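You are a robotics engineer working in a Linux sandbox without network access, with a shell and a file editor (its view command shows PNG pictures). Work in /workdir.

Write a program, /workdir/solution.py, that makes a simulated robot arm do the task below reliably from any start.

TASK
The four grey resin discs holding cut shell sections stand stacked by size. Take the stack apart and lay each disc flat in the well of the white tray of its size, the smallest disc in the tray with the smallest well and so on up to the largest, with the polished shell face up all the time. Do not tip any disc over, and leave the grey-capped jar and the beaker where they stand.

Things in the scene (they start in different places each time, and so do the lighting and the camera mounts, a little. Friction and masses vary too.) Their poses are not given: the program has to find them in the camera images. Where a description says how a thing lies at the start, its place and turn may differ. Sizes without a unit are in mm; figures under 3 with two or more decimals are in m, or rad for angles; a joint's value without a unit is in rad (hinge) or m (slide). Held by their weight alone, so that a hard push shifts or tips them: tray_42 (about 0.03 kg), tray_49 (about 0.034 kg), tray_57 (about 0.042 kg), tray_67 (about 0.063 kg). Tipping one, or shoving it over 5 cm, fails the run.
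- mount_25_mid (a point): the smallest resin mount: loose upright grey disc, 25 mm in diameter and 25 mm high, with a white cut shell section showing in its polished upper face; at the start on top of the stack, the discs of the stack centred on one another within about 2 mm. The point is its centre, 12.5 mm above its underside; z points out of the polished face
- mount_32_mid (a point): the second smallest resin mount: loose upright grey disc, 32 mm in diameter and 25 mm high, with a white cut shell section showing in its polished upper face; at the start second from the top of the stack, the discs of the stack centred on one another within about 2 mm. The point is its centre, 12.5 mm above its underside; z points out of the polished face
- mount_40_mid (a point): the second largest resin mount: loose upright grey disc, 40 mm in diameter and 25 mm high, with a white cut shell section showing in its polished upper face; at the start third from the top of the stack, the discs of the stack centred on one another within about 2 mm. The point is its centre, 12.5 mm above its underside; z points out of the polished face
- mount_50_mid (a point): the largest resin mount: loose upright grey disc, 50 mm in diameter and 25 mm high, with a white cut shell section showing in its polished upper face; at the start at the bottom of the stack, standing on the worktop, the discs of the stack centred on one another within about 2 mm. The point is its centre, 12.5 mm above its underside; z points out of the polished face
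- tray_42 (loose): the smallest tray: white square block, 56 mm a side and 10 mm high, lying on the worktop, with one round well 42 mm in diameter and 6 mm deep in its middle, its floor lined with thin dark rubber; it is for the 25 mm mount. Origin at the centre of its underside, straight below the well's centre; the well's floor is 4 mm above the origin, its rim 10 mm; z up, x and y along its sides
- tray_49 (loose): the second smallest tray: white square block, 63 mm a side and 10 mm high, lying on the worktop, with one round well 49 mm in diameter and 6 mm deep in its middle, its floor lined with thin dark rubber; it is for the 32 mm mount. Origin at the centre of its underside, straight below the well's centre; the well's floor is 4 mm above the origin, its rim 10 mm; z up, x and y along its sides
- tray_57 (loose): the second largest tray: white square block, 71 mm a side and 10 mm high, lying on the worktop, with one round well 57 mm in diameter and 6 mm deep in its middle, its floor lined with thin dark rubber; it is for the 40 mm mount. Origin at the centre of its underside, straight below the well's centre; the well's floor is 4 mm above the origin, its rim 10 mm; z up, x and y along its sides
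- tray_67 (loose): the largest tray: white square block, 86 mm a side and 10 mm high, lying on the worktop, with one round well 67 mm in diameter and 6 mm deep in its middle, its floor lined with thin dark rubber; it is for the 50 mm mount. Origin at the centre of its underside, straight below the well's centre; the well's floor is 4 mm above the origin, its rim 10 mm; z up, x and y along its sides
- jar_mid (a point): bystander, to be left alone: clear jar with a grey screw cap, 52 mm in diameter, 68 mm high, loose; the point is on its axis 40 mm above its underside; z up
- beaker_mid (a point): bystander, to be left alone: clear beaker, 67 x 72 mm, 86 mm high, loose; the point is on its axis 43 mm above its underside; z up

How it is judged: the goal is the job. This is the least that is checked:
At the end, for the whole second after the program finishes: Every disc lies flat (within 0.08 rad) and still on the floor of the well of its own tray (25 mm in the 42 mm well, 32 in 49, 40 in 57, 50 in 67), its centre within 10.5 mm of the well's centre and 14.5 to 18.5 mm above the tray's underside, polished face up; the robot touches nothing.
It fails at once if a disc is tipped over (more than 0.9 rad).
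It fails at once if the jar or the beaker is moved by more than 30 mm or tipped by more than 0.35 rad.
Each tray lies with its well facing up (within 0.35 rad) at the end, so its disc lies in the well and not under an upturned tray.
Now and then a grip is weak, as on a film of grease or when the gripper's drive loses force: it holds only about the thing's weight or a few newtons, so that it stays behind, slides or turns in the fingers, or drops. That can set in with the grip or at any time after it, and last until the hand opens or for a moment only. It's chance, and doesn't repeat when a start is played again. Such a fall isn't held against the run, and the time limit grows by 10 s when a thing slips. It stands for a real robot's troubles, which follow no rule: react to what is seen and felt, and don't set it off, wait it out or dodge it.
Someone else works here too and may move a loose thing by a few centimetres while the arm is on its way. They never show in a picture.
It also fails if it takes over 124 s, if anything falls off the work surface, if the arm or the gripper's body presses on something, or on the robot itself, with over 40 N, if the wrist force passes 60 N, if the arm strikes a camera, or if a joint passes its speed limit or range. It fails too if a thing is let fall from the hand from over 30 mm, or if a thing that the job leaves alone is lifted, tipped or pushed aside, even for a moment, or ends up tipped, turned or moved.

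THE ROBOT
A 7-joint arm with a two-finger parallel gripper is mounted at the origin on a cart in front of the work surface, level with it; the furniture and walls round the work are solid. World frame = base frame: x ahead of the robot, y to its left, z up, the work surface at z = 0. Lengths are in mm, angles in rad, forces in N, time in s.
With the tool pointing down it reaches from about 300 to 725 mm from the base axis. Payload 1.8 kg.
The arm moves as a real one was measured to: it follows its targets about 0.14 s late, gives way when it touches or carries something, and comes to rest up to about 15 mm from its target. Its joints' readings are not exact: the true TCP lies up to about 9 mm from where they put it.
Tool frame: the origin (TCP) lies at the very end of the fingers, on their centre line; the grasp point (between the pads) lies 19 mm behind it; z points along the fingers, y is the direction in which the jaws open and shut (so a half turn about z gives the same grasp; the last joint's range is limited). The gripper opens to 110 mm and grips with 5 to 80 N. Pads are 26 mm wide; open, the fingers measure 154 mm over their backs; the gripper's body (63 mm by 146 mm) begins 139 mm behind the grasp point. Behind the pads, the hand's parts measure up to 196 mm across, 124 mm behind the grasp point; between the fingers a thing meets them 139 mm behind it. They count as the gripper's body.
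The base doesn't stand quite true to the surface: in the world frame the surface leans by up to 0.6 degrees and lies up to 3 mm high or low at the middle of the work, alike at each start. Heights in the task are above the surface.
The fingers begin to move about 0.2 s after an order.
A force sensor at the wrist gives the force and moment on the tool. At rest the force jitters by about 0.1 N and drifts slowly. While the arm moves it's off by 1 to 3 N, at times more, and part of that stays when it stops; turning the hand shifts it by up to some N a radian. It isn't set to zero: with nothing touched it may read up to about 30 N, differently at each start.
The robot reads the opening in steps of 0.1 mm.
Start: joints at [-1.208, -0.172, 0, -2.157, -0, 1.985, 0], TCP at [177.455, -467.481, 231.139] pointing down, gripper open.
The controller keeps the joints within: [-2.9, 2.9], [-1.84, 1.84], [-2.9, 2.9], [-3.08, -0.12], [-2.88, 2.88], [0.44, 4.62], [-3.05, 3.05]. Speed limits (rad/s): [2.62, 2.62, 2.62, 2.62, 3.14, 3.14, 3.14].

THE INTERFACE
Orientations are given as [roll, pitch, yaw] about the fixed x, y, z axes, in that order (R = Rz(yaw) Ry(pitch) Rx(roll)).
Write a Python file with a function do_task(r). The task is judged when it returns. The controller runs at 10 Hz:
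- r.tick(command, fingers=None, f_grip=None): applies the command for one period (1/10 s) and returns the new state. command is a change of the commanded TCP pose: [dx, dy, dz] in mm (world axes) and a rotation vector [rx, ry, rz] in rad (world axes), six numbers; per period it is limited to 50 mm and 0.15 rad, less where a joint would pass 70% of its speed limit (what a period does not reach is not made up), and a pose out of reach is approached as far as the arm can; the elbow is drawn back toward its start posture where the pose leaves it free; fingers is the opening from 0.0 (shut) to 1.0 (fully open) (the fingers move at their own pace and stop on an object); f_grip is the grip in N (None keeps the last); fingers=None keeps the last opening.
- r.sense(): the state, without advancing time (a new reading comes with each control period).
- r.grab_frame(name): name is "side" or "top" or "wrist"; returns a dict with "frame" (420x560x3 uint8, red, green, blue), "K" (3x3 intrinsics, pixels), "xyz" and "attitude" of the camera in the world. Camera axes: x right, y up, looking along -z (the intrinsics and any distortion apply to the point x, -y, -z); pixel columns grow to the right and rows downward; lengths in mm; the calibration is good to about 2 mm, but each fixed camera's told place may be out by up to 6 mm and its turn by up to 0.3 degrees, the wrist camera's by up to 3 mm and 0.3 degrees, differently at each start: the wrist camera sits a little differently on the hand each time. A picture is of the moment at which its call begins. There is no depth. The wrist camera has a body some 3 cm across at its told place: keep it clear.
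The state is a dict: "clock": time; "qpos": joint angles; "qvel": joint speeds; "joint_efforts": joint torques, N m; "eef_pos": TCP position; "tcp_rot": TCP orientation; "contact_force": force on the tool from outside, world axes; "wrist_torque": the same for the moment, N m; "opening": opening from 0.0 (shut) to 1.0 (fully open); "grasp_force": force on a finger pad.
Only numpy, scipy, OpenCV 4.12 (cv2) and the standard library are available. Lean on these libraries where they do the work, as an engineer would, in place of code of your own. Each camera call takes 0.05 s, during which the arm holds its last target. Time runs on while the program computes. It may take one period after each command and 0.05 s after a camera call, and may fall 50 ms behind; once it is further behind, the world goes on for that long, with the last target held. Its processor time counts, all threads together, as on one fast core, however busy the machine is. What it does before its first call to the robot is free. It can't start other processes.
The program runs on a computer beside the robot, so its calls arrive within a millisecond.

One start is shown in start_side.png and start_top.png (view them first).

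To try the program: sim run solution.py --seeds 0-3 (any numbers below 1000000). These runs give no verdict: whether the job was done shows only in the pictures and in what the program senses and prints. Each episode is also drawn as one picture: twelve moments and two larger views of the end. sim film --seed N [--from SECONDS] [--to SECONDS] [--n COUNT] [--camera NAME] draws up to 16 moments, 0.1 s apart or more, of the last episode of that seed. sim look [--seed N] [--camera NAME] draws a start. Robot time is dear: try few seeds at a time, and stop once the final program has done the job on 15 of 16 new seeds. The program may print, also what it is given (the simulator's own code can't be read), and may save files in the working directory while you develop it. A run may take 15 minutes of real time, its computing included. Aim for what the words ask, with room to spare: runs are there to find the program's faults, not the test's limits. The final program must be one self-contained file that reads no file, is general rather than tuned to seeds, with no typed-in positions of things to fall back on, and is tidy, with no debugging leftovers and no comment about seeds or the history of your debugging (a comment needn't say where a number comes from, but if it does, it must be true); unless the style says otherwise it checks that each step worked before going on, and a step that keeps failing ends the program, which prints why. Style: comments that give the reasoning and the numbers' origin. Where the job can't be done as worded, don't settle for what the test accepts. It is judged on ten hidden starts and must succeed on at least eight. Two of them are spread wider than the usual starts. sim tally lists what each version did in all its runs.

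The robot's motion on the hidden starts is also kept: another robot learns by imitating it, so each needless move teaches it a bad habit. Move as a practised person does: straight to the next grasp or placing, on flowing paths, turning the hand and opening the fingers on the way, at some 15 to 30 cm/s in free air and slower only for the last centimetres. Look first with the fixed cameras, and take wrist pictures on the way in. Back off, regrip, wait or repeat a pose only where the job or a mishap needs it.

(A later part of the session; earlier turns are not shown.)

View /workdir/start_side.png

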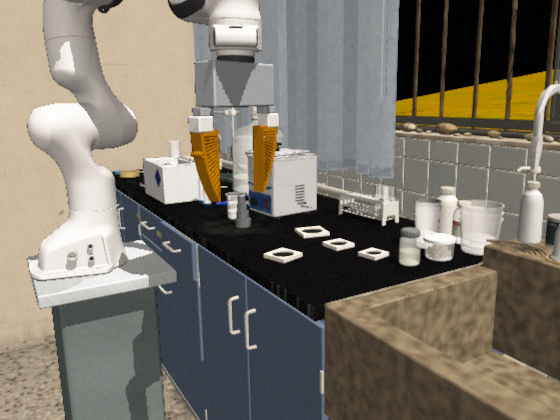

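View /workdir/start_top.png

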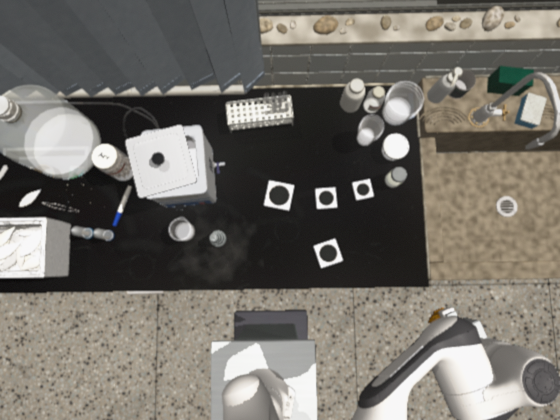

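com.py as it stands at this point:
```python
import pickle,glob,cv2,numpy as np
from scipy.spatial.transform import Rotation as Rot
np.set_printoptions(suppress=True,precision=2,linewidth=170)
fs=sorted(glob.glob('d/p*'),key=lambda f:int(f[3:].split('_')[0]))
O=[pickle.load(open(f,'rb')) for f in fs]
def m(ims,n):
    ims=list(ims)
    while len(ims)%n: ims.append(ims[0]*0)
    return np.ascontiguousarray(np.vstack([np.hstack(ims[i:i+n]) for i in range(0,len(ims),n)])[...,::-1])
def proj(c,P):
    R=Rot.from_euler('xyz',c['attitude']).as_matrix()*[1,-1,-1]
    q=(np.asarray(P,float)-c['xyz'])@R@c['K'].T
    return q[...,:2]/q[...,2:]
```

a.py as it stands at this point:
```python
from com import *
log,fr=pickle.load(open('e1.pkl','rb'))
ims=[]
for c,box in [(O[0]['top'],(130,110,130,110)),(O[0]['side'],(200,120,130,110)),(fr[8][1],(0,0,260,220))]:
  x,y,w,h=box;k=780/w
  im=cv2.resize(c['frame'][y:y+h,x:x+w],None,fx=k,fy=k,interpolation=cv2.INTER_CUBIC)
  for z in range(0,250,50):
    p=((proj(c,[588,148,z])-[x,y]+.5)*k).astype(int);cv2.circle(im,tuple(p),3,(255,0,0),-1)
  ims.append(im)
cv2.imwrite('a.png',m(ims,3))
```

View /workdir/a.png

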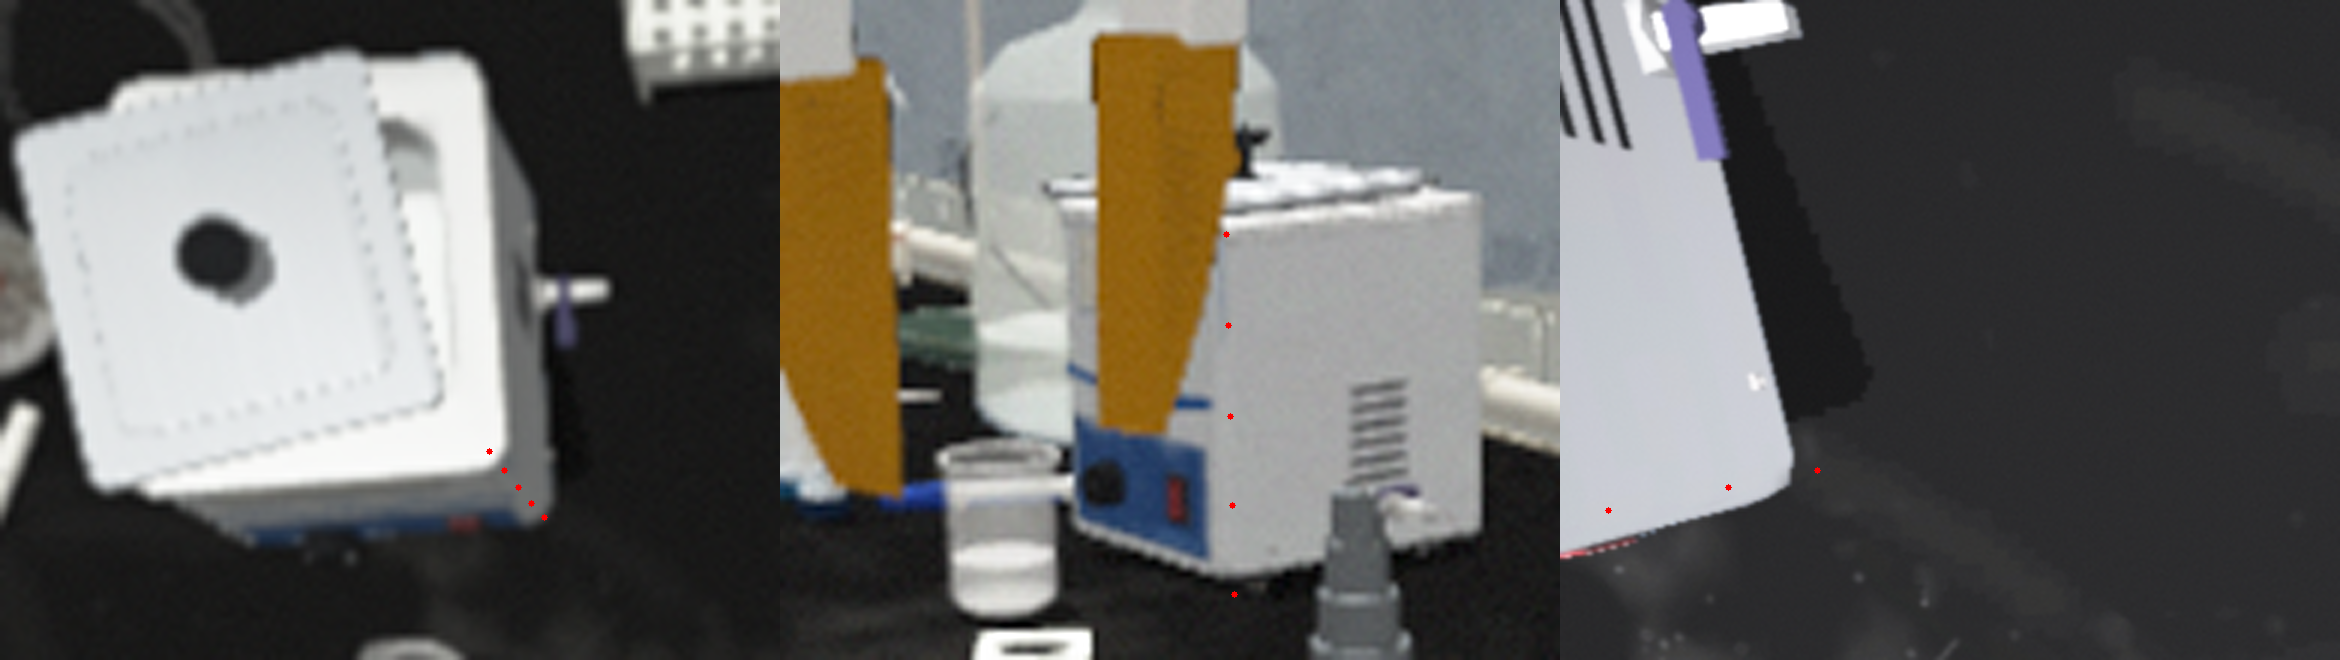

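```bash
cd /workdir; cat > p1.py <<'E'
"""Unstack four resin discs and lay each one in the well of its own tray.

The fixed cameras find the trays, the stack and whatever stands in the way. The
wrist camera then follows each target on the way in. Its pose comes from the
same joint readings as the TCP's, so their error drops out of what it measures.
Lengths are in mm, angles in rad, forces in N, times in s.
"""
from collections import deque
from dataclasses import dataclass, replace

import cv2
import numpy as np
from scipy import ndimage
from scipy.optimize import least_squares, linear_sum_assignment
from scipy.spatial.transform import Rotation

cv2.setNumThreads(1)  # all threads are charged to the robot's clock

# Sizes from the task description, smallest first.
DISC_DIAMETERS = (25, 32, 40, 50)
TRAY_SIZES = ((56, 42), (63, 49), (71, 57), (86, 67))  # side, well diameter
DISC_HEIGHT = 25
TRAY_HEIGHT = 10
WELL_FLOOR = 4
FULL_OPENING = 110

UP = np.array([0.0, 0.0, 1.0])


class Failure(Exception):
    """A step cannot be done; the message says why."""


# ------------------------------------------------------------------ pictures

class View:
    """One picture and the camera that took it."""

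    def __init__(self, shot, shift=0.0):
        self.rgb = shot["frame"]
        self.K = np.asarray(shot["K"])
        self.origin = np.asarray(shot["xyz"]) + shift
        # Columns: image right, image down, line of sight.
        self.axes = Rotation.from_euler("xyz", shot["attitude"]).as_matrix() * [1, -1, -1]
        self.grey = cv2.cvtColor(self.rgb, cv2.COLOR_RGB2GRAY).astype(np.float32)
        # On a log scale an edge is as strong in shadow as in full light.
        self.log = np.log(self.grey + 10)
        self.unhidden = np.ones_like(self.grey)

    def project(self, points):
        q = (points - self.origin) @ (self.K @ self.axes.T).T
        return q[..., :2] / q[..., 2:]

    def pixels_per_mm(self, point):
        return self.K[0, 0] / np.linalg.norm(point - self.origin)

    def hide(self, vertices):
        """Ignore the part of the picture that a convex body covers."""
        hull = cv2.convexHull(np.rint(self.project(vertices)).astype(np.int32))
        cv2.fillConvexPoly(self.unhidden, hull, 0)


def sample(image, uv):
    """Image values at a 2-D array of pixel positions; 0 outside the image."""
    return cv2.remap(image, uv.astype(np.float32), None, cv2.INTER_LINEAR)


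def finger_mask(rgb):
    """The fingers are the only strongly orange thing the wrist camera sees."""
    rgb = rgb.astype(np.float32)
    return rgb[..., 0] > 2 * rgb[..., 2] + 15


def circle(centre, diameter, height):
    a = np.linspace(0, 2 * np.pi, 48, endpoint=False)
    return centre + np.c_[diameter / 2 * np.cos(a), diameter / 2 * np.sin(a), np.full(48, height)]


def cylinder(base, diameter):
    return np.vstack([circle(base, diameter, 0), circle(base, diameter, DISC_HEIGHT)])


class Hull:
    """Outline of a convex body in a view: points on it and their outward normals."""

    def __init__(self, view, vertices, spacing):
        uv = view.project(vertices)
        first = cv2.convexHull(uv.astype(np.float32), returnPoints=False).ravel()
        second = np.roll(first, -1)
        sides = uv[second] - uv[first]
        lengths = np.linalg.norm(sides, axis=1)
        self.side_normals = sides[:, ::-1] * [1, -1] / lengths[:, None]
        self.side_offsets = (uv[first] * self.side_normals).sum(axis=1)
        ends = np.cumsum(lengths)
        along = np.arange(spacing / 2, ends[-1], spacing)
        k = np.searchsorted(ends, along)
        back = ((ends[k] - along) / lengths[k])[:, None]
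        self.points = vertices[first[k]] * back + vertices[second[k]] * (1 - back)
        self.normals = self.side_normals[k]
        self.uv = view.project(self.points)

    def covers(self, uv):
        return (uv @ self.side_normals.T - self.side_offsets).max(axis=1) < 0


# Both kinds of thing are brighter than the worktop. Their outline() gives the
# points of that border, the picture's direction from bright to dark at each,
# and the part (row of `bases`) that each point belongs to.

@dataclass
class Tray:
    side: float
    well: float
    bases: np.ndarray  # one row: the centre of the underside
    yaw: float = 0.0

    def vertices(self):
        a = self.yaw + np.pi / 4 + np.pi / 2 * np.arange(4)
        square = self.bases[0] + self.side / np.sqrt(2) * np.c_[np.cos(a), np.sin(a), np.zeros(4)]
        return np.vstack([square, square + TRAY_HEIGHT * UP])

    def outline(self, view, spacing):
        block = Hull(view, self.vertices(), spacing)
        rim = Hull(view, circle(self.bases[0], self.well, TRAY_HEIGHT), spacing)
        floor = Hull(view, circle(self.bases[0], self.well, WELL_FLOOR), spacing)
        # The dark patch is as much of the floor as shows through the rim.
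        on_rim, on_floor = floor.covers(rim.uv), rim.covers(floor.uv)
        points = np.vstack([block.points, rim.points[on_rim], floor.points[on_floor]])
        normals = np.vstack([block.normals, -rim.normals[on_rim], -floor.normals[on_floor]])
        return points, normals, np.zeros(len(points), int)


@dataclass
class Pile:
    """One disc, or several on top of one another; the top one comes first."""
    diameters: tuple
    bases: np.ndarray  # a row for each disc: the centre of its underside
    yaw: float = 0.0

    @staticmethod
    def at(foot, diameters):
        heights = DISC_HEIGHT * np.arange(len(diameters))[::-1]
        return Pile(diameters, foot + heights[:, None] * UP)

    def vertices(self):
        return np.vstack([cylinder(b, d) for b, d in zip(self.bases, self.diameters)])

    def outline(self, view, spacing):
        hulls = [Hull(view, cylinder(b, d), spacing) for b, d in zip(self.bases, self.diameters)]
        points, normals, parts = [], [], []
        for k, hull in enumerate(hulls):
            free = np.ones(len(hull.uv), bool)
            for other in hulls[:k] + hulls[k + 1:]:
                free &= ~other.covers(hull.uv)
            points.append(hull.points[free])
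            normals.append(hull.normals[free])
            parts.append(np.full(free.sum(), k))
        return np.vstack(points), np.vstack(normals), np.concatenate(parts)


def search(view, thing, radius, yaws=(0.0,)):
    """Slide a thing's outline over the worktop; return the best score (0 to 1) and place."""
    step = 2.5
    steps = step * np.arange(-(radius // step), radius // step + 1)
    shifts = np.stack(np.meshgrid(steps, steps, [0.0]), axis=-1).reshape(-1, 3)
    scale = view.pixels_per_mm(thing.bases[0])
    reach = max(1.2, step * scale)  # far enough to straddle an edge between two steps
    best = (-np.inf, thing)
    for yaw in yaws:
        turned = replace(thing, yaw=thing.yaw + yaw)
        points, normals, _ = turned.outline(view, 5 * scale)
        uv = view.project(points + shifts[:, None])
        bright, dark = uv - reach * normals, uv + reach * normals
        shown = sample(view.unhidden, bright) * sample(view.unhidden, dark) > 0.99
        contrast = np.tanh(2 * (sample(view.log, bright) - sample(view.log, dark)))
        scores = (contrast * shown).sum(axis=1) / np.maximum(shown.sum(axis=1), len(points) / 2)
        k = scores.argmax()
        if scores[k] > best[0]:
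            best = (scores[k], replace(turned, bases=thing.bases + shifts[k]))
    return best


def edge_offsets(view, points, normals, reach):
    """How far along each normal the bright-to-dark edge is (px), if shown and found."""
    steps = np.arange(-reach - 2, reach + 2.1, 0.5)
    uv = view.project(points)[:, None] + steps[:, None] * normals[:, None]
    log = sample(view.log, uv)
    drop = log[:, :-8] - log[:, 8:] + log[:, 2:-6] - log[:, 6:-2]
    peak = drop.argmax(axis=1)
    rows = np.arange(len(points))
    # The centroid of the slope round the peak places the edge within a pixel.
    window = peak[:, None] + np.arange(8)
    slope = np.maximum(-np.diff(sample(view.grey, uv))[rows[:, None], window], 1e-3) ** 2
    offsets = (slope * (steps[window] + 0.25)).sum(axis=1) / slope.sum(axis=1)
    shown = sample(view.unhidden, uv).min(axis=1) > 0.99
    return offsets, shown, shown & (drop[rows, peak] > 0.5)


def fit(view, thing, height_doubt):
    """Fit a thing's outline to the edges near it.

    Returns the thing as fitted, the share of its outline that is in sight and
    the share of that which lies on an edge.
    """
    n = len(thing.bases)
    height = thing.bases[0, 2]
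    spacing = max(1.0, 2 * view.pixels_per_mm(thing.bases[0]))
    # Unknowns: x, y, z, yaw, how far blur swells a bright shape (px), and each
    # part's own x and y: stacked discs are centred only within about 2 mm.
    doubts = np.r_[20, 20, height_doubt, 0.3, 0.15, np.full(2 * n, 0.8)]
    for reach in (5, 3, 2):
        reach = min(reach, 1.5 * spacing)
        points, normals, parts = thing.outline(view, spacing)
        offsets, shown, found = edge_offsets(view, points, normals, reach)
        if found.sum() < 12:
            return thing, shown.mean(), 0.0
        uv = view.project(points)
        moves = [*np.eye(3), np.cross(UP, points - thing.bases[0])]
        jac = np.stack([((view.project(points + 1e-3 * m) - uv) * normals).sum(axis=1) / 1e-3
                        for m in moves], axis=1)
        own = (np.eye(n)[parts][:, :, None] * jac[:, None, :2]).reshape(len(points), -1)
        jac = np.c_[jac, np.ones(len(points)), own]
        prior = np.zeros(len(doubts))
        prior[2] = height - thing.bases[0, 2]
        # Neighbouring edge points err alike, so each counts as good to only 1 px.
        a = np.vstack([jac[found], np.diag(1 / doubts)])
        b = np.r_[offsets[found], prior / doubts]
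        x = least_squares(lambda x: a @ x - b, np.zeros(len(doubts)), lambda x: a,
                          loss="soft_l1", f_scale=0.5, x_scale="jac", max_nfev=12).x
        bases = thing.bases + x[:3] + np.c_[x[5:].reshape(n, 2), np.zeros(n)]
        thing = replace(thing, bases=bases, yaw=thing.yaw + x[3])
    on_edge = found & (np.abs(offsets - jac @ x) < 1.0)
    return thing, shown.mean(), on_edge.sum() / shown.sum()


# ---------------------------------------------------- the scene from above

CELL = 2.5
MAP_X = np.arange(150, 900, CELL)
MAP_Y = np.arange(-750, 750, CELL)
MAP_POINTS = np.stack(np.meshgrid(MAP_X, MAP_Y, [0.0], indexing="ij"), axis=-1)[:, :, 0]
IN_REACH = np.abs(np.linalg.norm(MAP_POINTS, axis=-1) - 525) < 275  # 300-725 and some slack
QUARTER_TURN = np.arange(0, np.pi / 2, np.pi / 12)


class Survey:
    """The top picture mapped on to the plane of the worktop."""

    def __init__(self, top):
        self.top = top
        self.uv = top.project(MAP_POINTS)
        grey = sample(top.grey, self.uv)
        # The worktop is the largest dark area, with all that it encloses.
        labels, _ = ndimage.label(ndimage.binary_opening((grey < 70) & (grey > 0), iterations=2))
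        dark = labels == np.bincount(labels[labels > 0]).argmax()
        hull = cv2.convexHull(cv2.findNonZero(dark.astype(np.uint8)))
        filled = cv2.fillConvexPoly(np.zeros(dark.shape, np.uint8), hull, 1)
        self.worktop = ndimage.binary_erosion(filled, iterations=4)
        self.brightness = grey - np.median(grey[dark])

    def trays(self):
        """All four trays, smallest first."""
        wells = []
        for level in (40, 65, 100):  # a tray in shadow is barely half as bright
            bright = self.brightness > level
            holes, count = ndimage.label(ndimage.binary_fill_holes(bright) & ~bright)
            for k in range(1, count + 1):
                hole = holes == k
                if 700 < hole.sum() * CELL ** 2 < 4500 and (IN_REACH & self.worktop)[hole].all():
                    centre = MAP_POINTS[hole].mean(axis=0)
                    if all(np.linalg.norm(centre - w) > 20 for w in wells):
                        wells.append(centre)
        if len(wells) < len(TRAY_SIZES):
            raise Failure(f"the top camera shows only {len(wells)} tray wells")
        found = [[search(self.top, Tray(*size, well[None]), 5, QUARTER_TURN) for well in wells]
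                 for size in TRAY_SIZES]
        scores = np.array([[score for score, _ in row] for row in found])
        pairs = list(zip(*linear_sum_assignment(-scores)))
        if min(scores[pair] for pair in pairs) < 0.5:
            raise Failure("the top camera does not show a tray of each size")
        return [fit(self.top, found[i][j][1], 0.1)[0] for i, j in pairs]

    def blobs(self, diameter):
        """Places where something about this wide stands."""
        places = []
        for level in (25, 50):
            depth = CELL * ndimage.distance_transform_edt(self.brightness > level)
            peaks = ((depth == ndimage.maximum_filter(depth, 11)) & IN_REACH & self.worktop
                     & (np.abs(depth - diameter / 2 - 2) < 9))
            for place in MAP_POINTS[peaks]:
                if all(np.linalg.norm(place - p) > 12 for p in places):
                    places.append(place)
        return places

    def stack(self, side):
        """From above the jar looks much like the stack; its stepped side tells them apart."""
        best, stack = 0.0, None
        for place in self.blobs(DISC_DIAMETERS[-1]):
            _, pile = search(self.top, Pile.at(place, DISC_DIAMETERS), 18)
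            pile, _, from_top = fit(self.top, pile, 0.1)
            pile = Pile.at(pile.bases[-1], DISC_DIAMETERS)
            score = from_top + stepped(side, pile)
            if DBG: print('   cand',pile.bases[-1],'%.2f %.2f %.2f'%(_,from_top,score-from_top))
            if score > best:
                best, stack = score, pile
        if best < 1.0:
            raise Failure("the fixed cameras do not show the stack")
        return stack

    def clutter(self, known):
        """Everything else that stands there, as (distance map, height) pairs."""
        for thing in known:
            self.top.hide(thing.vertices())
        foreign = ndimage.binary_erosion(sample(self.top.unhidden, self.uv) > 0.99, iterations=3)
        solid = ndimage.binary_opening((self.brightness > 50) & foreign & self.worktop)
        solid = ndimage.binary_fill_holes(ndimage.binary_closing(solid, iterations=2))
        # A patch no larger than the beaker's (about 6000 mm^2) is taken to be as
        # high as the beaker. Larger ones, like the water bath, are never crossed.
        cores, _ = ndimage.label(ndimage.binary_opening(solid, iterations=5))
        large = (np.bincount(cores.ravel())[cores] * CELL ** 2 > 9000) & (cores > 0)
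        tall = solid & ndimage.binary_dilation(large, iterations=4)
        return [(CELL * ndimage.distance_transform_edt(~mask), height)
                for mask, height in ((solid, 86), (tall, np.inf)) if mask.any()]


def stepped(side, pile):
    """How well the side picture shows a pile's outline (0 to 1), on any background."""
    points, normals, _ = pile.outline(side, 1.5)
    # The told poses of the two cameras may disagree by some 20 mm, or 7 px.
    shifts = np.stack(np.meshgrid(*[np.arange(-7, 8)] * 2), axis=-1).reshape(-1, 1, 2)
    uv = side.project(points) + shifts
    inside, outside = sample(side.log, uv - 1.5 * normals), sample(side.log, uv + 1.5 * normals)
    return np.tanh(2 * np.abs(inside - outside)).mean(axis=1).max()
DBG=0
E
cat > a.py <<'E'
from com import *
import p1,time
from p1 import *
p1.DBG=1
ims=[]
for i,o in enumerate(O):
    t=time.process_time()
    top=View(o['top']);side=View(o['side']);S=Survey(top);t1=time.process_time();T=S.trays();t2=time.process_time();P=S.stack(side);t3=time.process_time();C=S.clutter(T+[P])
    print(i,np.diff([t,t1,t2,t3,time.process_time()]),[x.bases[0,:2].round() for x in T],[round(search(View(o['top']),x,0)[0],2) for x in T])
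    im=sample(top.rgb,S.uv).copy()
    im[(C[0][0]>0)&(C[0][0]<4)]=(0,255,0);im[(C[1][0]>0)&(C[1][0]<4)]=(255,0,0)
    im[~S.worktop]//=2
    im=np.ascontiguousarray(im[::-1,::-1])
    for k,x in enumerate(T+[P]):
        b=x.bases[-1];cv2.putText(im,'1234S'[k],(int((750-b[1])/2.5)-5,int((900-b[0])/2.5)+5),0,.5,(255,255,0),2)
    ims.append(im[:260,80:540])
cv2.imwrite('a.png',m(ims,4))
E
python3 a.py
```

View /workdir/a.png

```text
   cand [488.79 493.19  -0.  ] 1.00 0.72 0.45
   cand [495.23 545.8   -0.  ] 1.00 0.51 0.39
   cand [554.83 -50.19   0.  ] 1.00 1.00 0.85
   cand [ 661.09 -375.43    0.  ] 1.00 0.88 0.66
   cand [478.47 200.32   0.  ] 1.00 0.85 0.58
0 [0.03 0.15 0.08 0.03] [array([440.,  84.]), array([ 410., -210.]), array([ 556., -318.]), array([ 602., -174.])] [np.float64(0.97), np.float64(0.97), np.float64(0.98), np.float64(0.99)]
   cand [479.27 499.42  -0.  ] 1.00 0.75 0.44
   cand [485.29 547.88  -0.  ] 1.00 0.49 0.34
   cand [503.83 147.68  -0.  ] 1.00 1.00 0.72
   cand [ 638.33 -322.74    0.  ] 1.00 0.93 0.63
   cand [489.91 239.27   0.  ] 1.00 0.83 0.57
1 [0.02 0.13 0.07 0.03] [array([ 610., -239.]), array([541., -20.]), array([ 674., -111.]), array([ 493., -243.])] [np.float64(0.98), np.float64(0.97), np.float64(0.98), np.float64(0.98)]
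   cand [ 369.09 -261.53    0.  ] 1.00 1.00 0.96
   cand [425.   87.5   0. ] 1.00 0.00 0.59
   cand [481.73 486.83  -0.  ] 1.00 0.73 0.31
   cand [489.25 540.22  -0.  ] 1.00 0.54 0.41
   cand [ 614.06 -412.51    0.  ] 1.00 0.92 0.64
   cand [437.59 269.82   0.  ] 1.00 0.87 0.54
2 [0.02 0.11 0.07 0.03] [array([ 569., -195.]), array([ 674., -156.]), array([588., -12.]), array([483., 160.])] [np.float64(0.98), np.float64(0.98), np.float64(0.98), np.float64(0.99)]
   cand [488.05 495.05  -0.  ] 1.00 0.74 0.43
   cand [495.36 550.39  -0.  ] 1.00 0.59 0.44
   cand [ 594.46 -290.93   -0.  ] 1.00 1.00 0.97
   cand [ 619.38 -415.47    0.  ] 1.00 0.86 0.64
   cand [465.12 187.97   0.  ] 1.00 0.83 0.62
   cand [ 619.38 -415.47    0.  ] 1.00 0.86 0.64
3 [0.02 0.12 0.08 0.03] [array([ 492., -400.]), array([461.,  66.]), array([484., -84.]), array([646.,  74.])] [np.float64(0.98), np.float64(0.97), np.float64(0.98), np.float64(0.99)]
   cand [420.   92.5   0. ] 1.00 0.00 0.48
   cand [479.49 491.77  -0.  ] 1.00 0.79 0.31
   cand [485.23 538.78  -0.  ] 1.00 0.59 0.31
   cand [579.33 -51.36   0.  ] 1.00 1.00 0.77
   cand [ 662.71 -369.74    0.  ] 1.00 0.88 0.70
   cand [451.86 222.88   0.  ] 1.00 0.85 0.57
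4 [0.02 0.11 0.09 0.03] [array([ 442., -212.]), array([575.,  56.]), array([433., -42.]), array([ 567., -309.])] [np.float64(0.98), np.float64(0.98), np.float64(0.98), np.float64(0.99)]
   cand [481.33 490.34  -0.  ] 1.00 0.77 0.50
   cand [488.72 537.83  -0.  ] 1.00 0.65 0.36
   cand [ 610.55 -341.46    0.  ] 1.00 0.93 0.73
   cand [ 671.44 -147.37    0.  ] 1.00 1.00 0.90
   cand [476.95 220.31   0.  ] 1.00 0.83 0.61
   cand [ 610.58 -341.41    0.  ] 1.00 0.95 0.73
5 [0.02 0.13 0.08 0.04] [array([635., -17.]), array([ 422., -310.]), array([431.,  87.]), array([433., -70.])] [np.float64(0.98), np.float64(0.98), np.float64(0.97), np.float64(0.98)]
   cand [430.19  71.7    0.  ] 1.00 0.27 0.69
   cand [482.74 489.91  -0.  ] 1.00 0.76 0.61
   cand [488.99 537.    -0.  ] 1.00 0.59 0.56
   cand [ 534.4  -132.37    0.  ] 1.00 1.00 0.83
   cand [ 645.61 -410.69    0.  ] 1.00 0.87 0.64
   cand [483.08 282.23   0.  ] 1.00 0.85 0.59
   cand [ 645.61 -410.69    0.  ] 1.00 0.87 0.64
6 [0.02 0.12 0.11 0.03] [array([553.,  17.]), array([ 427., -199.]), array([ 675., -207.]), array([439., 130.])] [np.float64(0.98), np.float64(0.98), np.float64(0.98), np.float64(0.98)]
   cand [427.5  90.    0. ] 1.00 0.00 0.53
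   cand [483.23 492.01  -0.  ] 1.00 0.86 0.42
   cand [ 489.47 -393.41   -0.  ] 1.00 1.00 0.79
   cand [487.76 540.73  -0.  ] 1.00 0.49 0.43
   cand [ 641.39 -394.41    0.  ] 1.00 0.90 0.59
   cand [458.03 265.93   0.  ] 1.00 0.85 0.55
7 [0.02 0.12 0.08 0.03] [array([ 586., -278.]), array([510., -88.]), array([433., 173.]), array([ 660., -113.])] [np.float64(0.98), np.float64(0.98), np.float64(0.97), np.float64(0.99)]
   cand [358.63 110.98   0.  ] 1.00 0.40 0.53
   cand [483.76 490.38  -0.  ] 1.00 0.89 0.33
   cand [488.76 537.65  -0.  ] 1.00 0.53 0.33
   cand [ 500.06 -258.99    0.  ] 1.00 1.00 0.92
   cand [ 603.04 -386.65    0.  ] 1.00 0.88 0.58
   cand [418.68 254.72   0.  ] 1.00 0.83 0.64
8 [0.02 0.11 0.08 0.03] [array([635.,  -0.]), array([ 640., -252.]), array([410., 114.]), array([ 410., -175.])] [np.float64(0.98), np.float64(0.98), np.float64(0.97), np.float64(0.99)]
   cand [ 406.48 -247.67    0.  ] 1.00 1.00 0.85
   cand [483.75 495.14  -0.  ] 1.00 0.72 0.34
   cand [489.4  541.05  -0.  ] 1.00 0.47 0.31
   cand [ 613.87 -406.05    0.  ] 1.00 0.91 0.58
   cand [430.07 268.     0.  ] 1.00 0.85 0.49
9 [0.02 0.12 0.08 0.03] [array([541., -17.]), array([456., 143.]), array([ 630., -217.]), array([649.,  17.])] [np.float64(0.97), np.float64(0.96), np.float64(0.98), np.float64(0.98)]
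   cand [475.07 491.61  -0.  ] 1.00 0.71 0.36
   cand [482.85 547.22  -0.  ] 1.00 0.53 0.37
   cand [ 608.06 -386.75    0.  ] 1.00 0.92 0.70
   cand [ 682.23 -190.91   -0.  ] 1.00 1.00 0.78
   cand [477.2  235.22   0.  ] 1.00 0.85 0.53
10 [0.02 0.11 0.07 0.03] [array([ 381., -328.]), array([ 383., -232.]), array([674., -42.]), array([425., -48.])] [np.float64(0.98), np.float64(0.98), np.float64(0.98), np.float64(0.98)]
   cand [440.81 107.91  -0.  ] 1.00 0.24 0.57
   cand [470.28 123.01   0.  ] 1.00 0.39 0.57
   cand [491.42 494.62  -0.  ] 1.00 0.72 0.44
   cand [498.57 543.04  -0.  ] 1.00 0.57 0.42
   cand [542.08  36.86   0.  ] 1.00 1.00 0.68
   cand [ 644.92 -427.57    0.  ] 1.00 0.83 0.57
   cand [432.05 236.22   0.  ] 1.00 0.83 0.63
11 [0.02 0.11 0.08 0.03] [array([ 665., -185.]), array([ 558., -349.]), array([476., -49.]), array([483., 146.])] [np.float64(0.98), np.float64(0.98), np.float64(0.98), np.float64(0.98)]
   cand [417.42  92.69  -0.  ] 1.00 0.20 0.62
   cand [484.73 496.17  -0.  ] 1.00 0.80 0.55
   cand [491.73 543.19  -0.  ] 1.00 0.54 0.57
   cand [553.51  89.08   0.  ] 1.00 1.00 0.77
   cand [ 605.98 -336.31    0.  ] 1.00 0.91 0.70
   cand [445.3  240.28   0.  ] 1.00 0.85 0.56
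12 [0.02 0.11 0.08 0.03] [array([ 712., -113.]), array([450., 127.]), array([ 594., -203.]), array([ 463., -319.])] [np.float64(0.98), np.float64(0.97), np.float64(0.98), np.float64(0.99)]
   cand [487.77 495.45  -0.  ] 1.00 0.71 0.54
   cand [492.55 544.05  -0.  ] 1.00 0.40 0.40
   cand [ 584.   -187.88   -0.  ] 1.00 1.00 0.91
   cand [ 684.55 -366.67    0.  ] 1.00 0.88 0.70
   cand [447.14 292.69   0.  ] 1.00 0.85 0.65
13 [0.02 0.12 0.07 0.03] [array([705.,  26.]), array([ 527., -363.]), array([471.,  25.]), array([589., -75.])] [np.float64(0.97), np.float64(0.98), np.float64(0.97), np.float64(0.98)]
   cand [ 459.05 -403.38   -0.  ] 1.00 1.00 0.98
   cand [479.28 498.33  -0.  ] 1.00 0.80 0.50
   cand [484.98 548.43  -0.  ] 1.00 0.49 0.52
   cand [ 621.31 -412.75    0.  ] 1.00 0.90 0.63
   cand [476.17 281.94   0.  ] 1.00 0.85 0.60
14 [0.02 0.12 0.07 0.03] [array([ 384., -219.]), array([505.,  41.]), array([ 564., -102.]), array([477., 176.])] [np.float64(0.98), np.float64(0.97), np.float64(0.98), np.float64(0.98)]
   cand [481.52 496.02  -0.  ] 1.00 0.80 0.61
   cand [ 489.46 -351.64   -0.  ] 1.00 1.00 0.91
   cand [488.43 543.38  -0.  ] 1.00 0.63 0.54
   cand [ 637.84 -358.34    0.  ] 1.00 0.88 0.72
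   cand [491.49 282.92   0.  ] 1.00 0.89 0.61
15 [0.02 0.12 0.07 0.03] [array([ 570., -223.]), array([ 662., -154.]), array([447.,  -8.]), array([436., 136.])] [np.float64(0.98), np.float64(0.98), np.float64(0.97), np.float64(0.97)]
```

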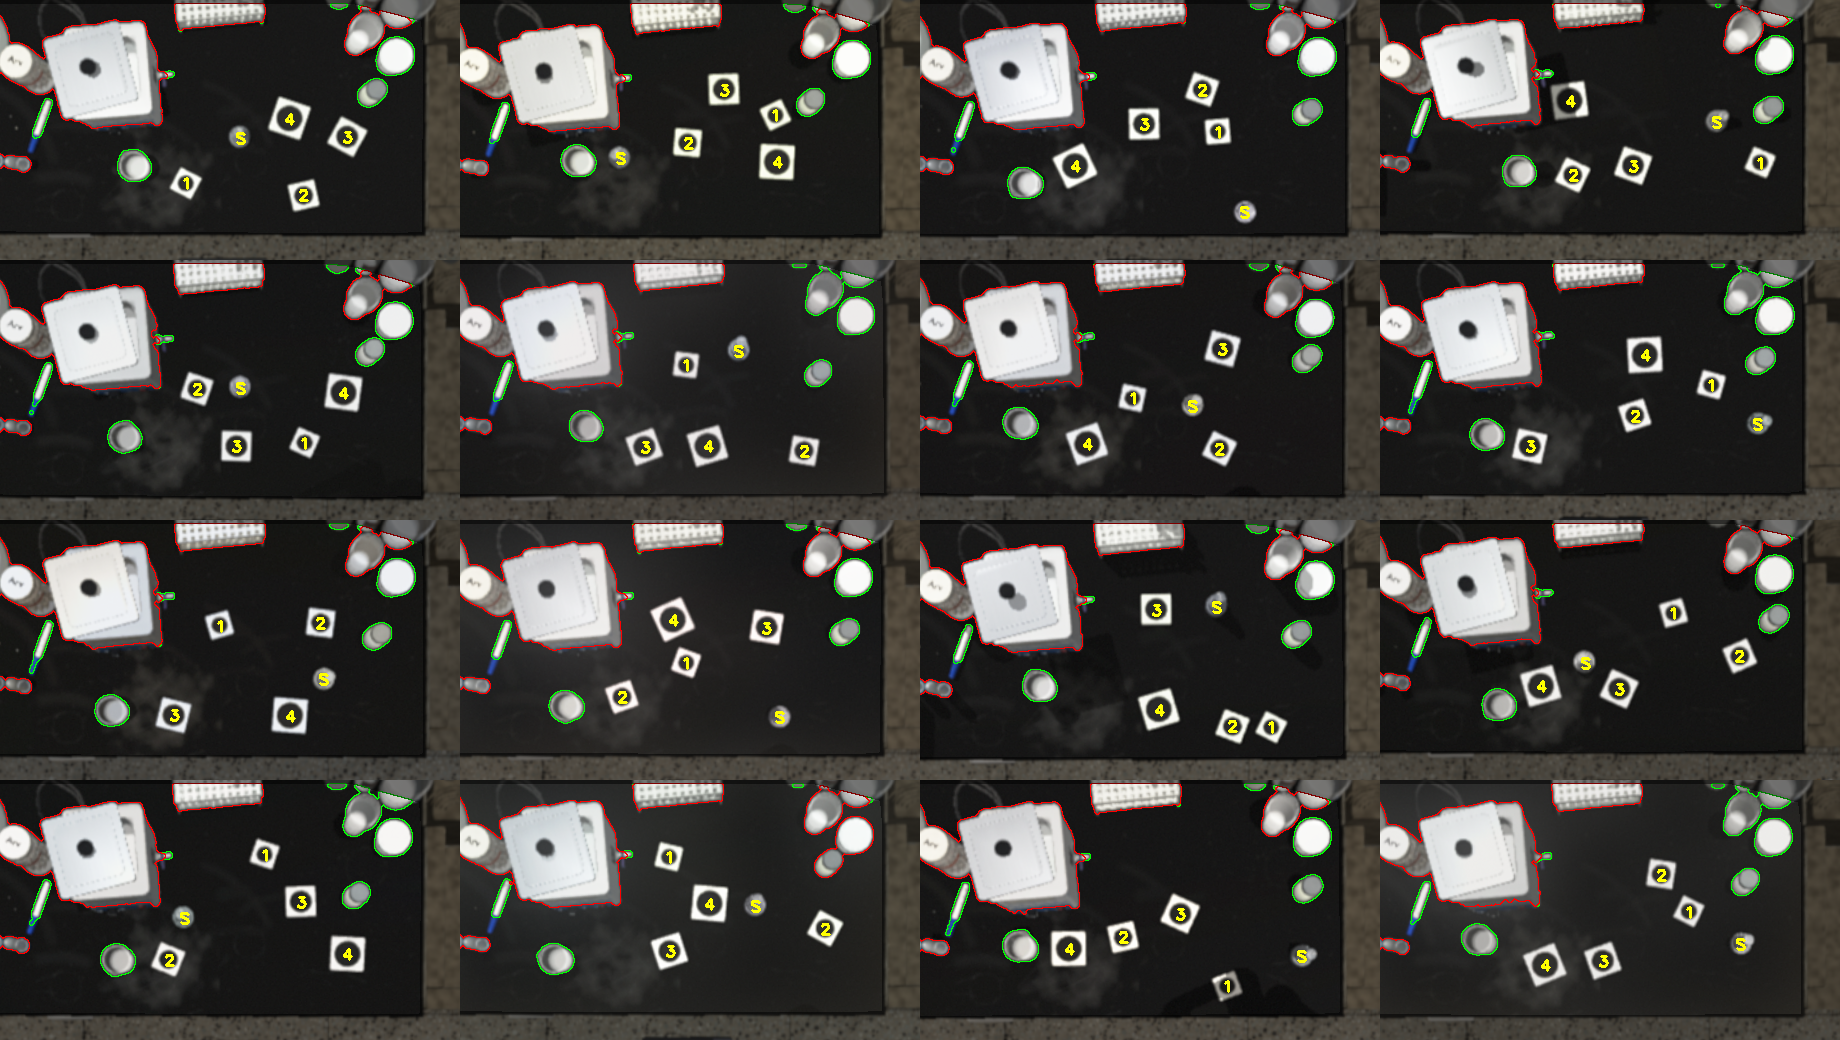

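```bash
cd /workdir; python3 - <<'E'
s=open('p1.py').read()
s=s.replace("np.abs(offsets - jac @ x) < 1.0)","np.abs(offsets - jac @ x) < min(1.0, 0.4 * spacing))")
s=s.replace("""        tall = solid & ndimage.binary_dilation(large, iterations=4)
""","""        # The bath's front is dark blue: beside a large patch, dim colours count too.
        colour = sample(self.top.rgb, self.uv).max(axis=2)
        dim = colour > np.median(colour[self.worktop & ~solid]) + 25
        tall = (solid | dim & foreign) & ndimage.binary_dilation(large, iterations=8)
""")
open('p1.py','w').write(s)
E
python3 a.py | awk '/cand/{n=NF; s=$(n)+$(n-1); if(s>1.15) printf "%s+%s ",$(n-1),$(n); next}{print ""}'
cat > b.py <<'E'
from com import *
import p1,time
from p1 import *
log,fr=pickle.load(open('e1.pkl','rb'))
o=O[0];S=Survey(View(o['top']));T=S.trays();P=S.stack(View(o['side']))
for s,c,n in fr[4:]:
    v=View(c);v.unhidden[cv2.dilate(finger_mask(v.rgb).astype('u1'),np.ones((5,5)))>0]=0;v.unhidden[355:]=0
    out='%.1f %s'%(s['clock'],s['eef_pos'].round())
    for th in (P,T[3],T[2]):
        t=time.process_time();sc,x=search(v,th,50);t1=time.process_time();x,a,b=fit(v,x,50)
        out+=' | %.2f %s %.2f %.2f %d %d'%(sc,x.bases[0].round(1),a,b,(t1-t)*1e3,(time.process_time()-t1)*1e3)
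    print(out)
E
python3 b.py
```

```text
1.00+0.85 0.57+0.66 0.74+0.58 
0.83+0.72 0.58+0.63 0.69+0.57 
0.82+0.96 0.56+0.64 0.76+0.54 
0.98+0.97 0.70+0.62 
1.00+0.77 0.49+0.70 0.75+0.57 
0.69+0.73 0.94+0.90 0.76+0.61 0.69+0.73 
0.94+0.83 0.69+0.59 
0.89+0.79 0.69+0.55 
0.94+0.92 0.58+0.58 0.70+0.64 
0.86+0.85 0.60+0.58 0.76+0.49 
0.63+0.70 0.98+0.78 0.69+0.53 
1.00+0.68 0.74+0.63 
0.94+0.77 0.65+0.70 0.74+0.56 
0.96+0.91 0.47+0.70 0.71+0.65 
0.82+0.98 0.56+0.63 0.65+0.60 
0.79+0.91 0.53+0.72 0.69+0.61 
1.4 [ 270. -372.  211.] | 0.00 [ 504.8 -100.2   75. ] 0.00 0.00 16 1 | 0.01 [ 579.6 -216.7   -0. ] 0.10 0.00 29 1 | 0.94 [ 557.2 -318.9    9. ] 0.64 0.97 18 8
1.9 [ 358. -272.  195.] | 0.48 [556.  -47.3  77.8] 0.25 0.98 9 6 | 0.98 [ 608.3 -169.6   -4.7] 0.76 0.93 19 9 | 0.78 [ 556.8 -318.2   13.5] 0.37 1.00 18 7
2.3 [ 436. -168.  182.] | 0.98 [554.1 -44.3  76.7] 1.00 0.97 6 7 | 0.99 [ 605.9 -173.1   -4.4] 0.63 0.96 20 7 | 0.98 [ 558.5 -317.4    6.5] 0.58 0.99 16 7
2.8 [503. -89. 168.] | 0.96 [553.3 -45.8  77.6] 1.00 1.00 4 6 | 0.97 [ 603.7 -176.    -6.6] 1.00 0.99 19 8 | 0.99 [ 558.4 -317.1    5.6] 0.56 0.98 17 7
3.2 [538. -51. 159.] | 0.98 [553.4 -46.2  78.8] 1.00 1.00 4 7 | 0.99 [ 602.4 -177.5   -6.7] 1.00 0.98 20 8 | 0.23 [ 557.2 -319.1    0.6] 0.10 1.00 18 5
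3.6 [545. -47. 158.] | 0.98 [553.4 -46.2  78.9] 1.00 1.00 5 7 | 0.99 [ 602.2 -177.6   -6.6] 1.00 0.96 17 8 | 0.16 [ 556.9 -319.1    0.7] 0.07 1.00 16 5
4.1 [545. -47. 158.] | 0.97 [553.4 -46.1  79.1] 1.00 1.00 4 7 | 0.99 [ 602.2 -177.5   -6.5] 1.00 0.96 17 8 | 0.20 [ 557.1 -319.     0.6] 0.08 1.00 15 5
4.5 [545. -48. 158.] | 0.97 [553.4 -46.1  78.8] 1.00 1.00 5 6 | 0.99 [ 602.2 -177.5   -6.4] 1.00 0.97 18 8 | 0.20 [ 557.1 -319.     0.6] 0.08 1.00 17 5
5.0 [545. -47. 155.] | 0.98 [553.4 -46.1  79. ] 1.00 1.00 4 7 | 0.99 [ 602.2 -177.5   -6.4] 1.00 0.97 18 8 | 0.16 [ 557.1 -319.     0.5] 0.07 1.00 16 5
5.5 [550. -47. 127.] | 0.98 [553.4 -46.2  79.3] 1.00 1.00 5 7 | 0.98 [ 602.  -177.4   -4.9] 1.00 0.98 20 9 | 0.03 [ 571.2 -290.6    0. ] 0.11 0.00 17 1
5.9 [550. -47. 115.] | 0.98 [553.2 -46.3  79.2] 1.00 1.00 5 9 | 0.98 [ 601.9 -177.5   -4.6] 1.00 0.98 20 9 | 0.03 [ 571.2 -290.6    0. ] 0.06 0.00 19 1
6.3 [550. -47. 115.] | 0.98 [553.3 -46.3  79.3] 1.00 1.00 5 8 | 0.98 [ 601.9 -177.5   -4.6] 1.00 0.97 24 11 | 0.03 [ 573.7 -290.6    0. ] 0.07 0.00 23 1
6.8 [550. -48. 114.] | 0.98 [553.3 -46.3  79.4] 1.00 1.00 5 10 | 0.98 [ 601.9 -177.4   -4.6] 1.00 0.96 21 8 | 0.03 [ 571.2 -290.6    0. ] 0.07 0.00 17 1
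7.2 [550. -50. 114.] | 0.98 [553.5 -46.1  79.9] 0.87 1.00 5 8 | 0.98 [ 601.9 -177.3   -4.5] 1.00 0.99 19 8 | 0.02 [ 571.2 -290.6    0. ] 0.09 0.00 17 1
7.7 [553. -74. 115.] | 0.99 [553.8 -46.4  80.3] 0.71 1.00 5 8 | 0.98 [ 601.8 -176.6   -5.1] 1.00 1.00 17 12 | 0.18 [ 556.4 -319.1    0.8] 0.08 1.00 21 6
8.2 [ 573. -116.  114.] | 0.98 [554.  -46.9  80.1] 0.52 1.00 7 8 | 0.99 [ 601.  -174.8   -5.5] 1.00 1.00 19 8 | 0.98 [ 558.4 -315.8    7.3] 0.52 0.97 18 8
8.6 [ 589. -158.  114.] | 0.93 [553.3 -46.5  78.9] 0.46 1.00 10 10 | 0.99 [ 600.4 -172.6   -4.9] 0.90 1.00 15 7 | 0.96 [ 557.7 -317.1    4.6] 0.95 0.99 15 8
9.1 [ 596. -174.  113.] | 0.75 [552.8 -46.6  77.2] 0.35 1.00 6 7 | 0.99 [ 600.  -171.9   -4.9] 0.82 1.00 16 7 | 0.97 [ 557.8 -316.9    4.9] 1.00 0.99 15 7
9.5 [ 597. -175.  113.] | 0.73 [552.8 -46.8  77.5] 0.34 1.00 6 7 | 0.99 [ 600.  -171.9   -4.9] 0.82 1.00 17 7 | 0.97 [ 557.8 -316.9    4.9] 1.00 1.00 15 8
9.9 [ 597. -175.  113.] | 0.74 [552.9 -46.8  77.4] 0.35 1.00 7 7 | 0.99 [ 600.1 -171.9   -4.8] 0.82 1.00 15 7 | 0.97 [ 557.8 -316.9    5. ] 1.00 0.99 15 8
10.6 [ 596. -175.  110.] | 0.72 [552.7 -46.4  76.8] 0.35 1.00 6 6 | 0.99 [ 600.  -171.9   -4.8] 0.83 1.00 15 7 | 0.97 [ 557.8 -316.9    4.9] 1.00 1.00 15 7
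11.1 [ 598. -176.   84.] | 0.46 [550.7 -44.4  72.2] 0.22 1.00 7 7 | 0.99 [ 599.7 -172.    -3.8] 0.77 1.00 17 7 | 0.93 [ 557.5 -317.1    4.6] 0.93 1.00 16 7
11.5 [ 599. -177.   43.] | 0.27 [558.3 -54.7  93.1] 0.12 1.00 7 8 | 1.00 [ 599.5 -172.1   -2.2] 0.66 0.98 15 8 | 0.98 [ 557.2 -317.3    4.9] 0.62 0.99 17 8
11.9 [ 599. -177.   30.] | 0.19 [554.8 -50.3  84.4] 0.08 1.00 9 7 | 1.00 [ 599.4 -172.2   -1.7] 0.62 0.99 16 8 | 0.96 [ 557.3 -317.1    5.4] 0.54 0.96 17 7
12.4 [ 599. -177.   30.] | 0.19 [552.6 -47.1  78.9] 0.08 1.00 8 7 | 1.00 [ 599.4 -172.2   -1.7] 0.63 0.99 16 8 | 0.96 [ 557.3 -317.1    5.4] 0.54 0.96 18 9
12.8 [ 599. -177.   30.] | 0.19 [553.4 -48.4  80.9] 0.08 1.00 9 7 | 1.00 [ 599.4 -172.2   -1.7] 0.63 0.98 17 8 | 0.96 [ 557.3 -317.1    5.5] 0.54 0.95 17 9
19.3 [ 604. -170.  127.] | 0.20 [554.8 -45.2  75. ] 0.02 0.00 7 1 | 0.99 [ 599.8 -172.1   -5.6] 0.93 1.00 16 8 | 0.97 [ 557.8 -317.     4.7] 1.00 0.98 15 7
19.9 [ 591. -126.  123.] | 0.94 [553.1 -46.8  80.2] 0.55 1.00 5 7 | 0.99 [ 600.2 -176.    -5.4] 0.88 1.00 16 8 | 0.98 [ 557.6 -318.2    4.4] 0.59 1.00 16 8
20.4 [568. -71. 124.] | 0.97 [554.4 -47.7  79.6] 0.88 1.00 4 7 | 0.99 [ 602.7 -179.    -2.4] 0.51 0.99 18 8 | 0.01 [ 603.7 -273.1    0. ] 0.23 0.00 17 1
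20.9 [556. -48. 124.] | 0.99 [554.9 -48.1  78.9] 1.00 1.00 5 7 | 0.39 [ 599.6 -171.    17.1] 0.15 1.00 17 7 | 0.00 [ 506.2 -368.1    0. ] 0.00 0.00 15 0
21.5 [555. -48. 124.] | 0.99 [554.8 -48.1  78.8] 1.00 0.99 4 7 | 0.32 [ 599.1 -170.    19. ] 0.14 1.00 16 8 | 0.00 [ 506.2 -368.1    0. ] 0.00 0.00 18 0
22.1 [555. -48. 124.] | 0.99 [554.8 -48.   78.9] 1.00 1.00 5 7 | 0.32 [ 599.  -169.5   19.8] 0.14 1.00 17 8 | 0.00 [ 506.2 -368.1    0. ] 0.00 0.00 16 1
```

```bash
cd /workdir; cat > c.py <<'E'
from com import *
import p1,time
from p1 import *
log,fr=pickle.load(open('e1.pkl','rb'))
o=O[0];S=Survey(View(o['top']));T=S.trays();P=S.stack(View(o['side']))
ims=[]
for k,th in [(8,T[3]),(14,T[3]),(24,T[3]),(24,T[2]),(14,P),(5,T[1])]:
    s,c,n=fr[k]
    v=View(c);v.unhidden[cv2.dilate(finger_mask(v.rgb).astype('u1'),np.ones((5,5)))>0]=0;v.unhidden[355:]=0
    sc,x=search(v,th,20);x,a,b=fit(v,x,50)
    pts,nn,_=x.outline(v,2);off,sh,fo=edge_offsets(v,pts,nn,3)
    if isinstance(x,Tray):
        w=np.linalg.norm((pts-x.bases[0])[:,:2],axis=1)<x.well/2+.5
        print(x.bases,'outer',off[fo&~w].mean(),off[fo&~w].std(),'well',off[fo&w].mean(),off[fo&w].std())
    else: print(x.bases,off[fo].mean(),off[fo].std())
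    cc=v.project(x.bases[0]).astype(int)-80
    im=cv2.warpAffine(v.rgb,np.array([[4,0,-4*cc[0]],[0,4,-4*cc[1]]],'f4'),(640,640))
    for p in v.project(pts): cv2.circle(im,tuple(np.rint((p-cc)*4).astype(int)),1,(255,0,0),-1)
    ims.append(im)
cv2.imwrite('a.png',m(ims,3))
E
python3 c.py
```

View /workdir/a.png

```text
[[ 602.38 -177.48   -6.7 ]] outer -0.5107127974007054 0.2661643246936514 well -0.5590483904254844 0.35898603012683766
[[ 601.92 -177.46   -4.55]] outer -0.6707194573896719 0.28619215246344853 well -0.6992194815334822 0.4831355422689624
[[ 600.02 -171.87   -4.77]] outer -0.6467183275953524 0.3181854750675361 well -0.6514425181897265 0.34166947071926224
[[ 557.77 -316.92    4.88]] outer 0.7022807645594287 0.29072306183953106 well 0.6900040369392593 0.4752917190121889
[[553.25 -46.29  79.2 ]
 [553.29 -46.9   54.2 ]
 [553.33 -48.49  29.2 ]
 [554.31 -49.2    4.2 ]] 0.0032486858535730866 0.18242840841406197
[[ 411.46 -210.63    4.7 ]] outer 0.601174712313372 0.21969382551241892 well 0.6403386216736061 0.38095167955311104
```

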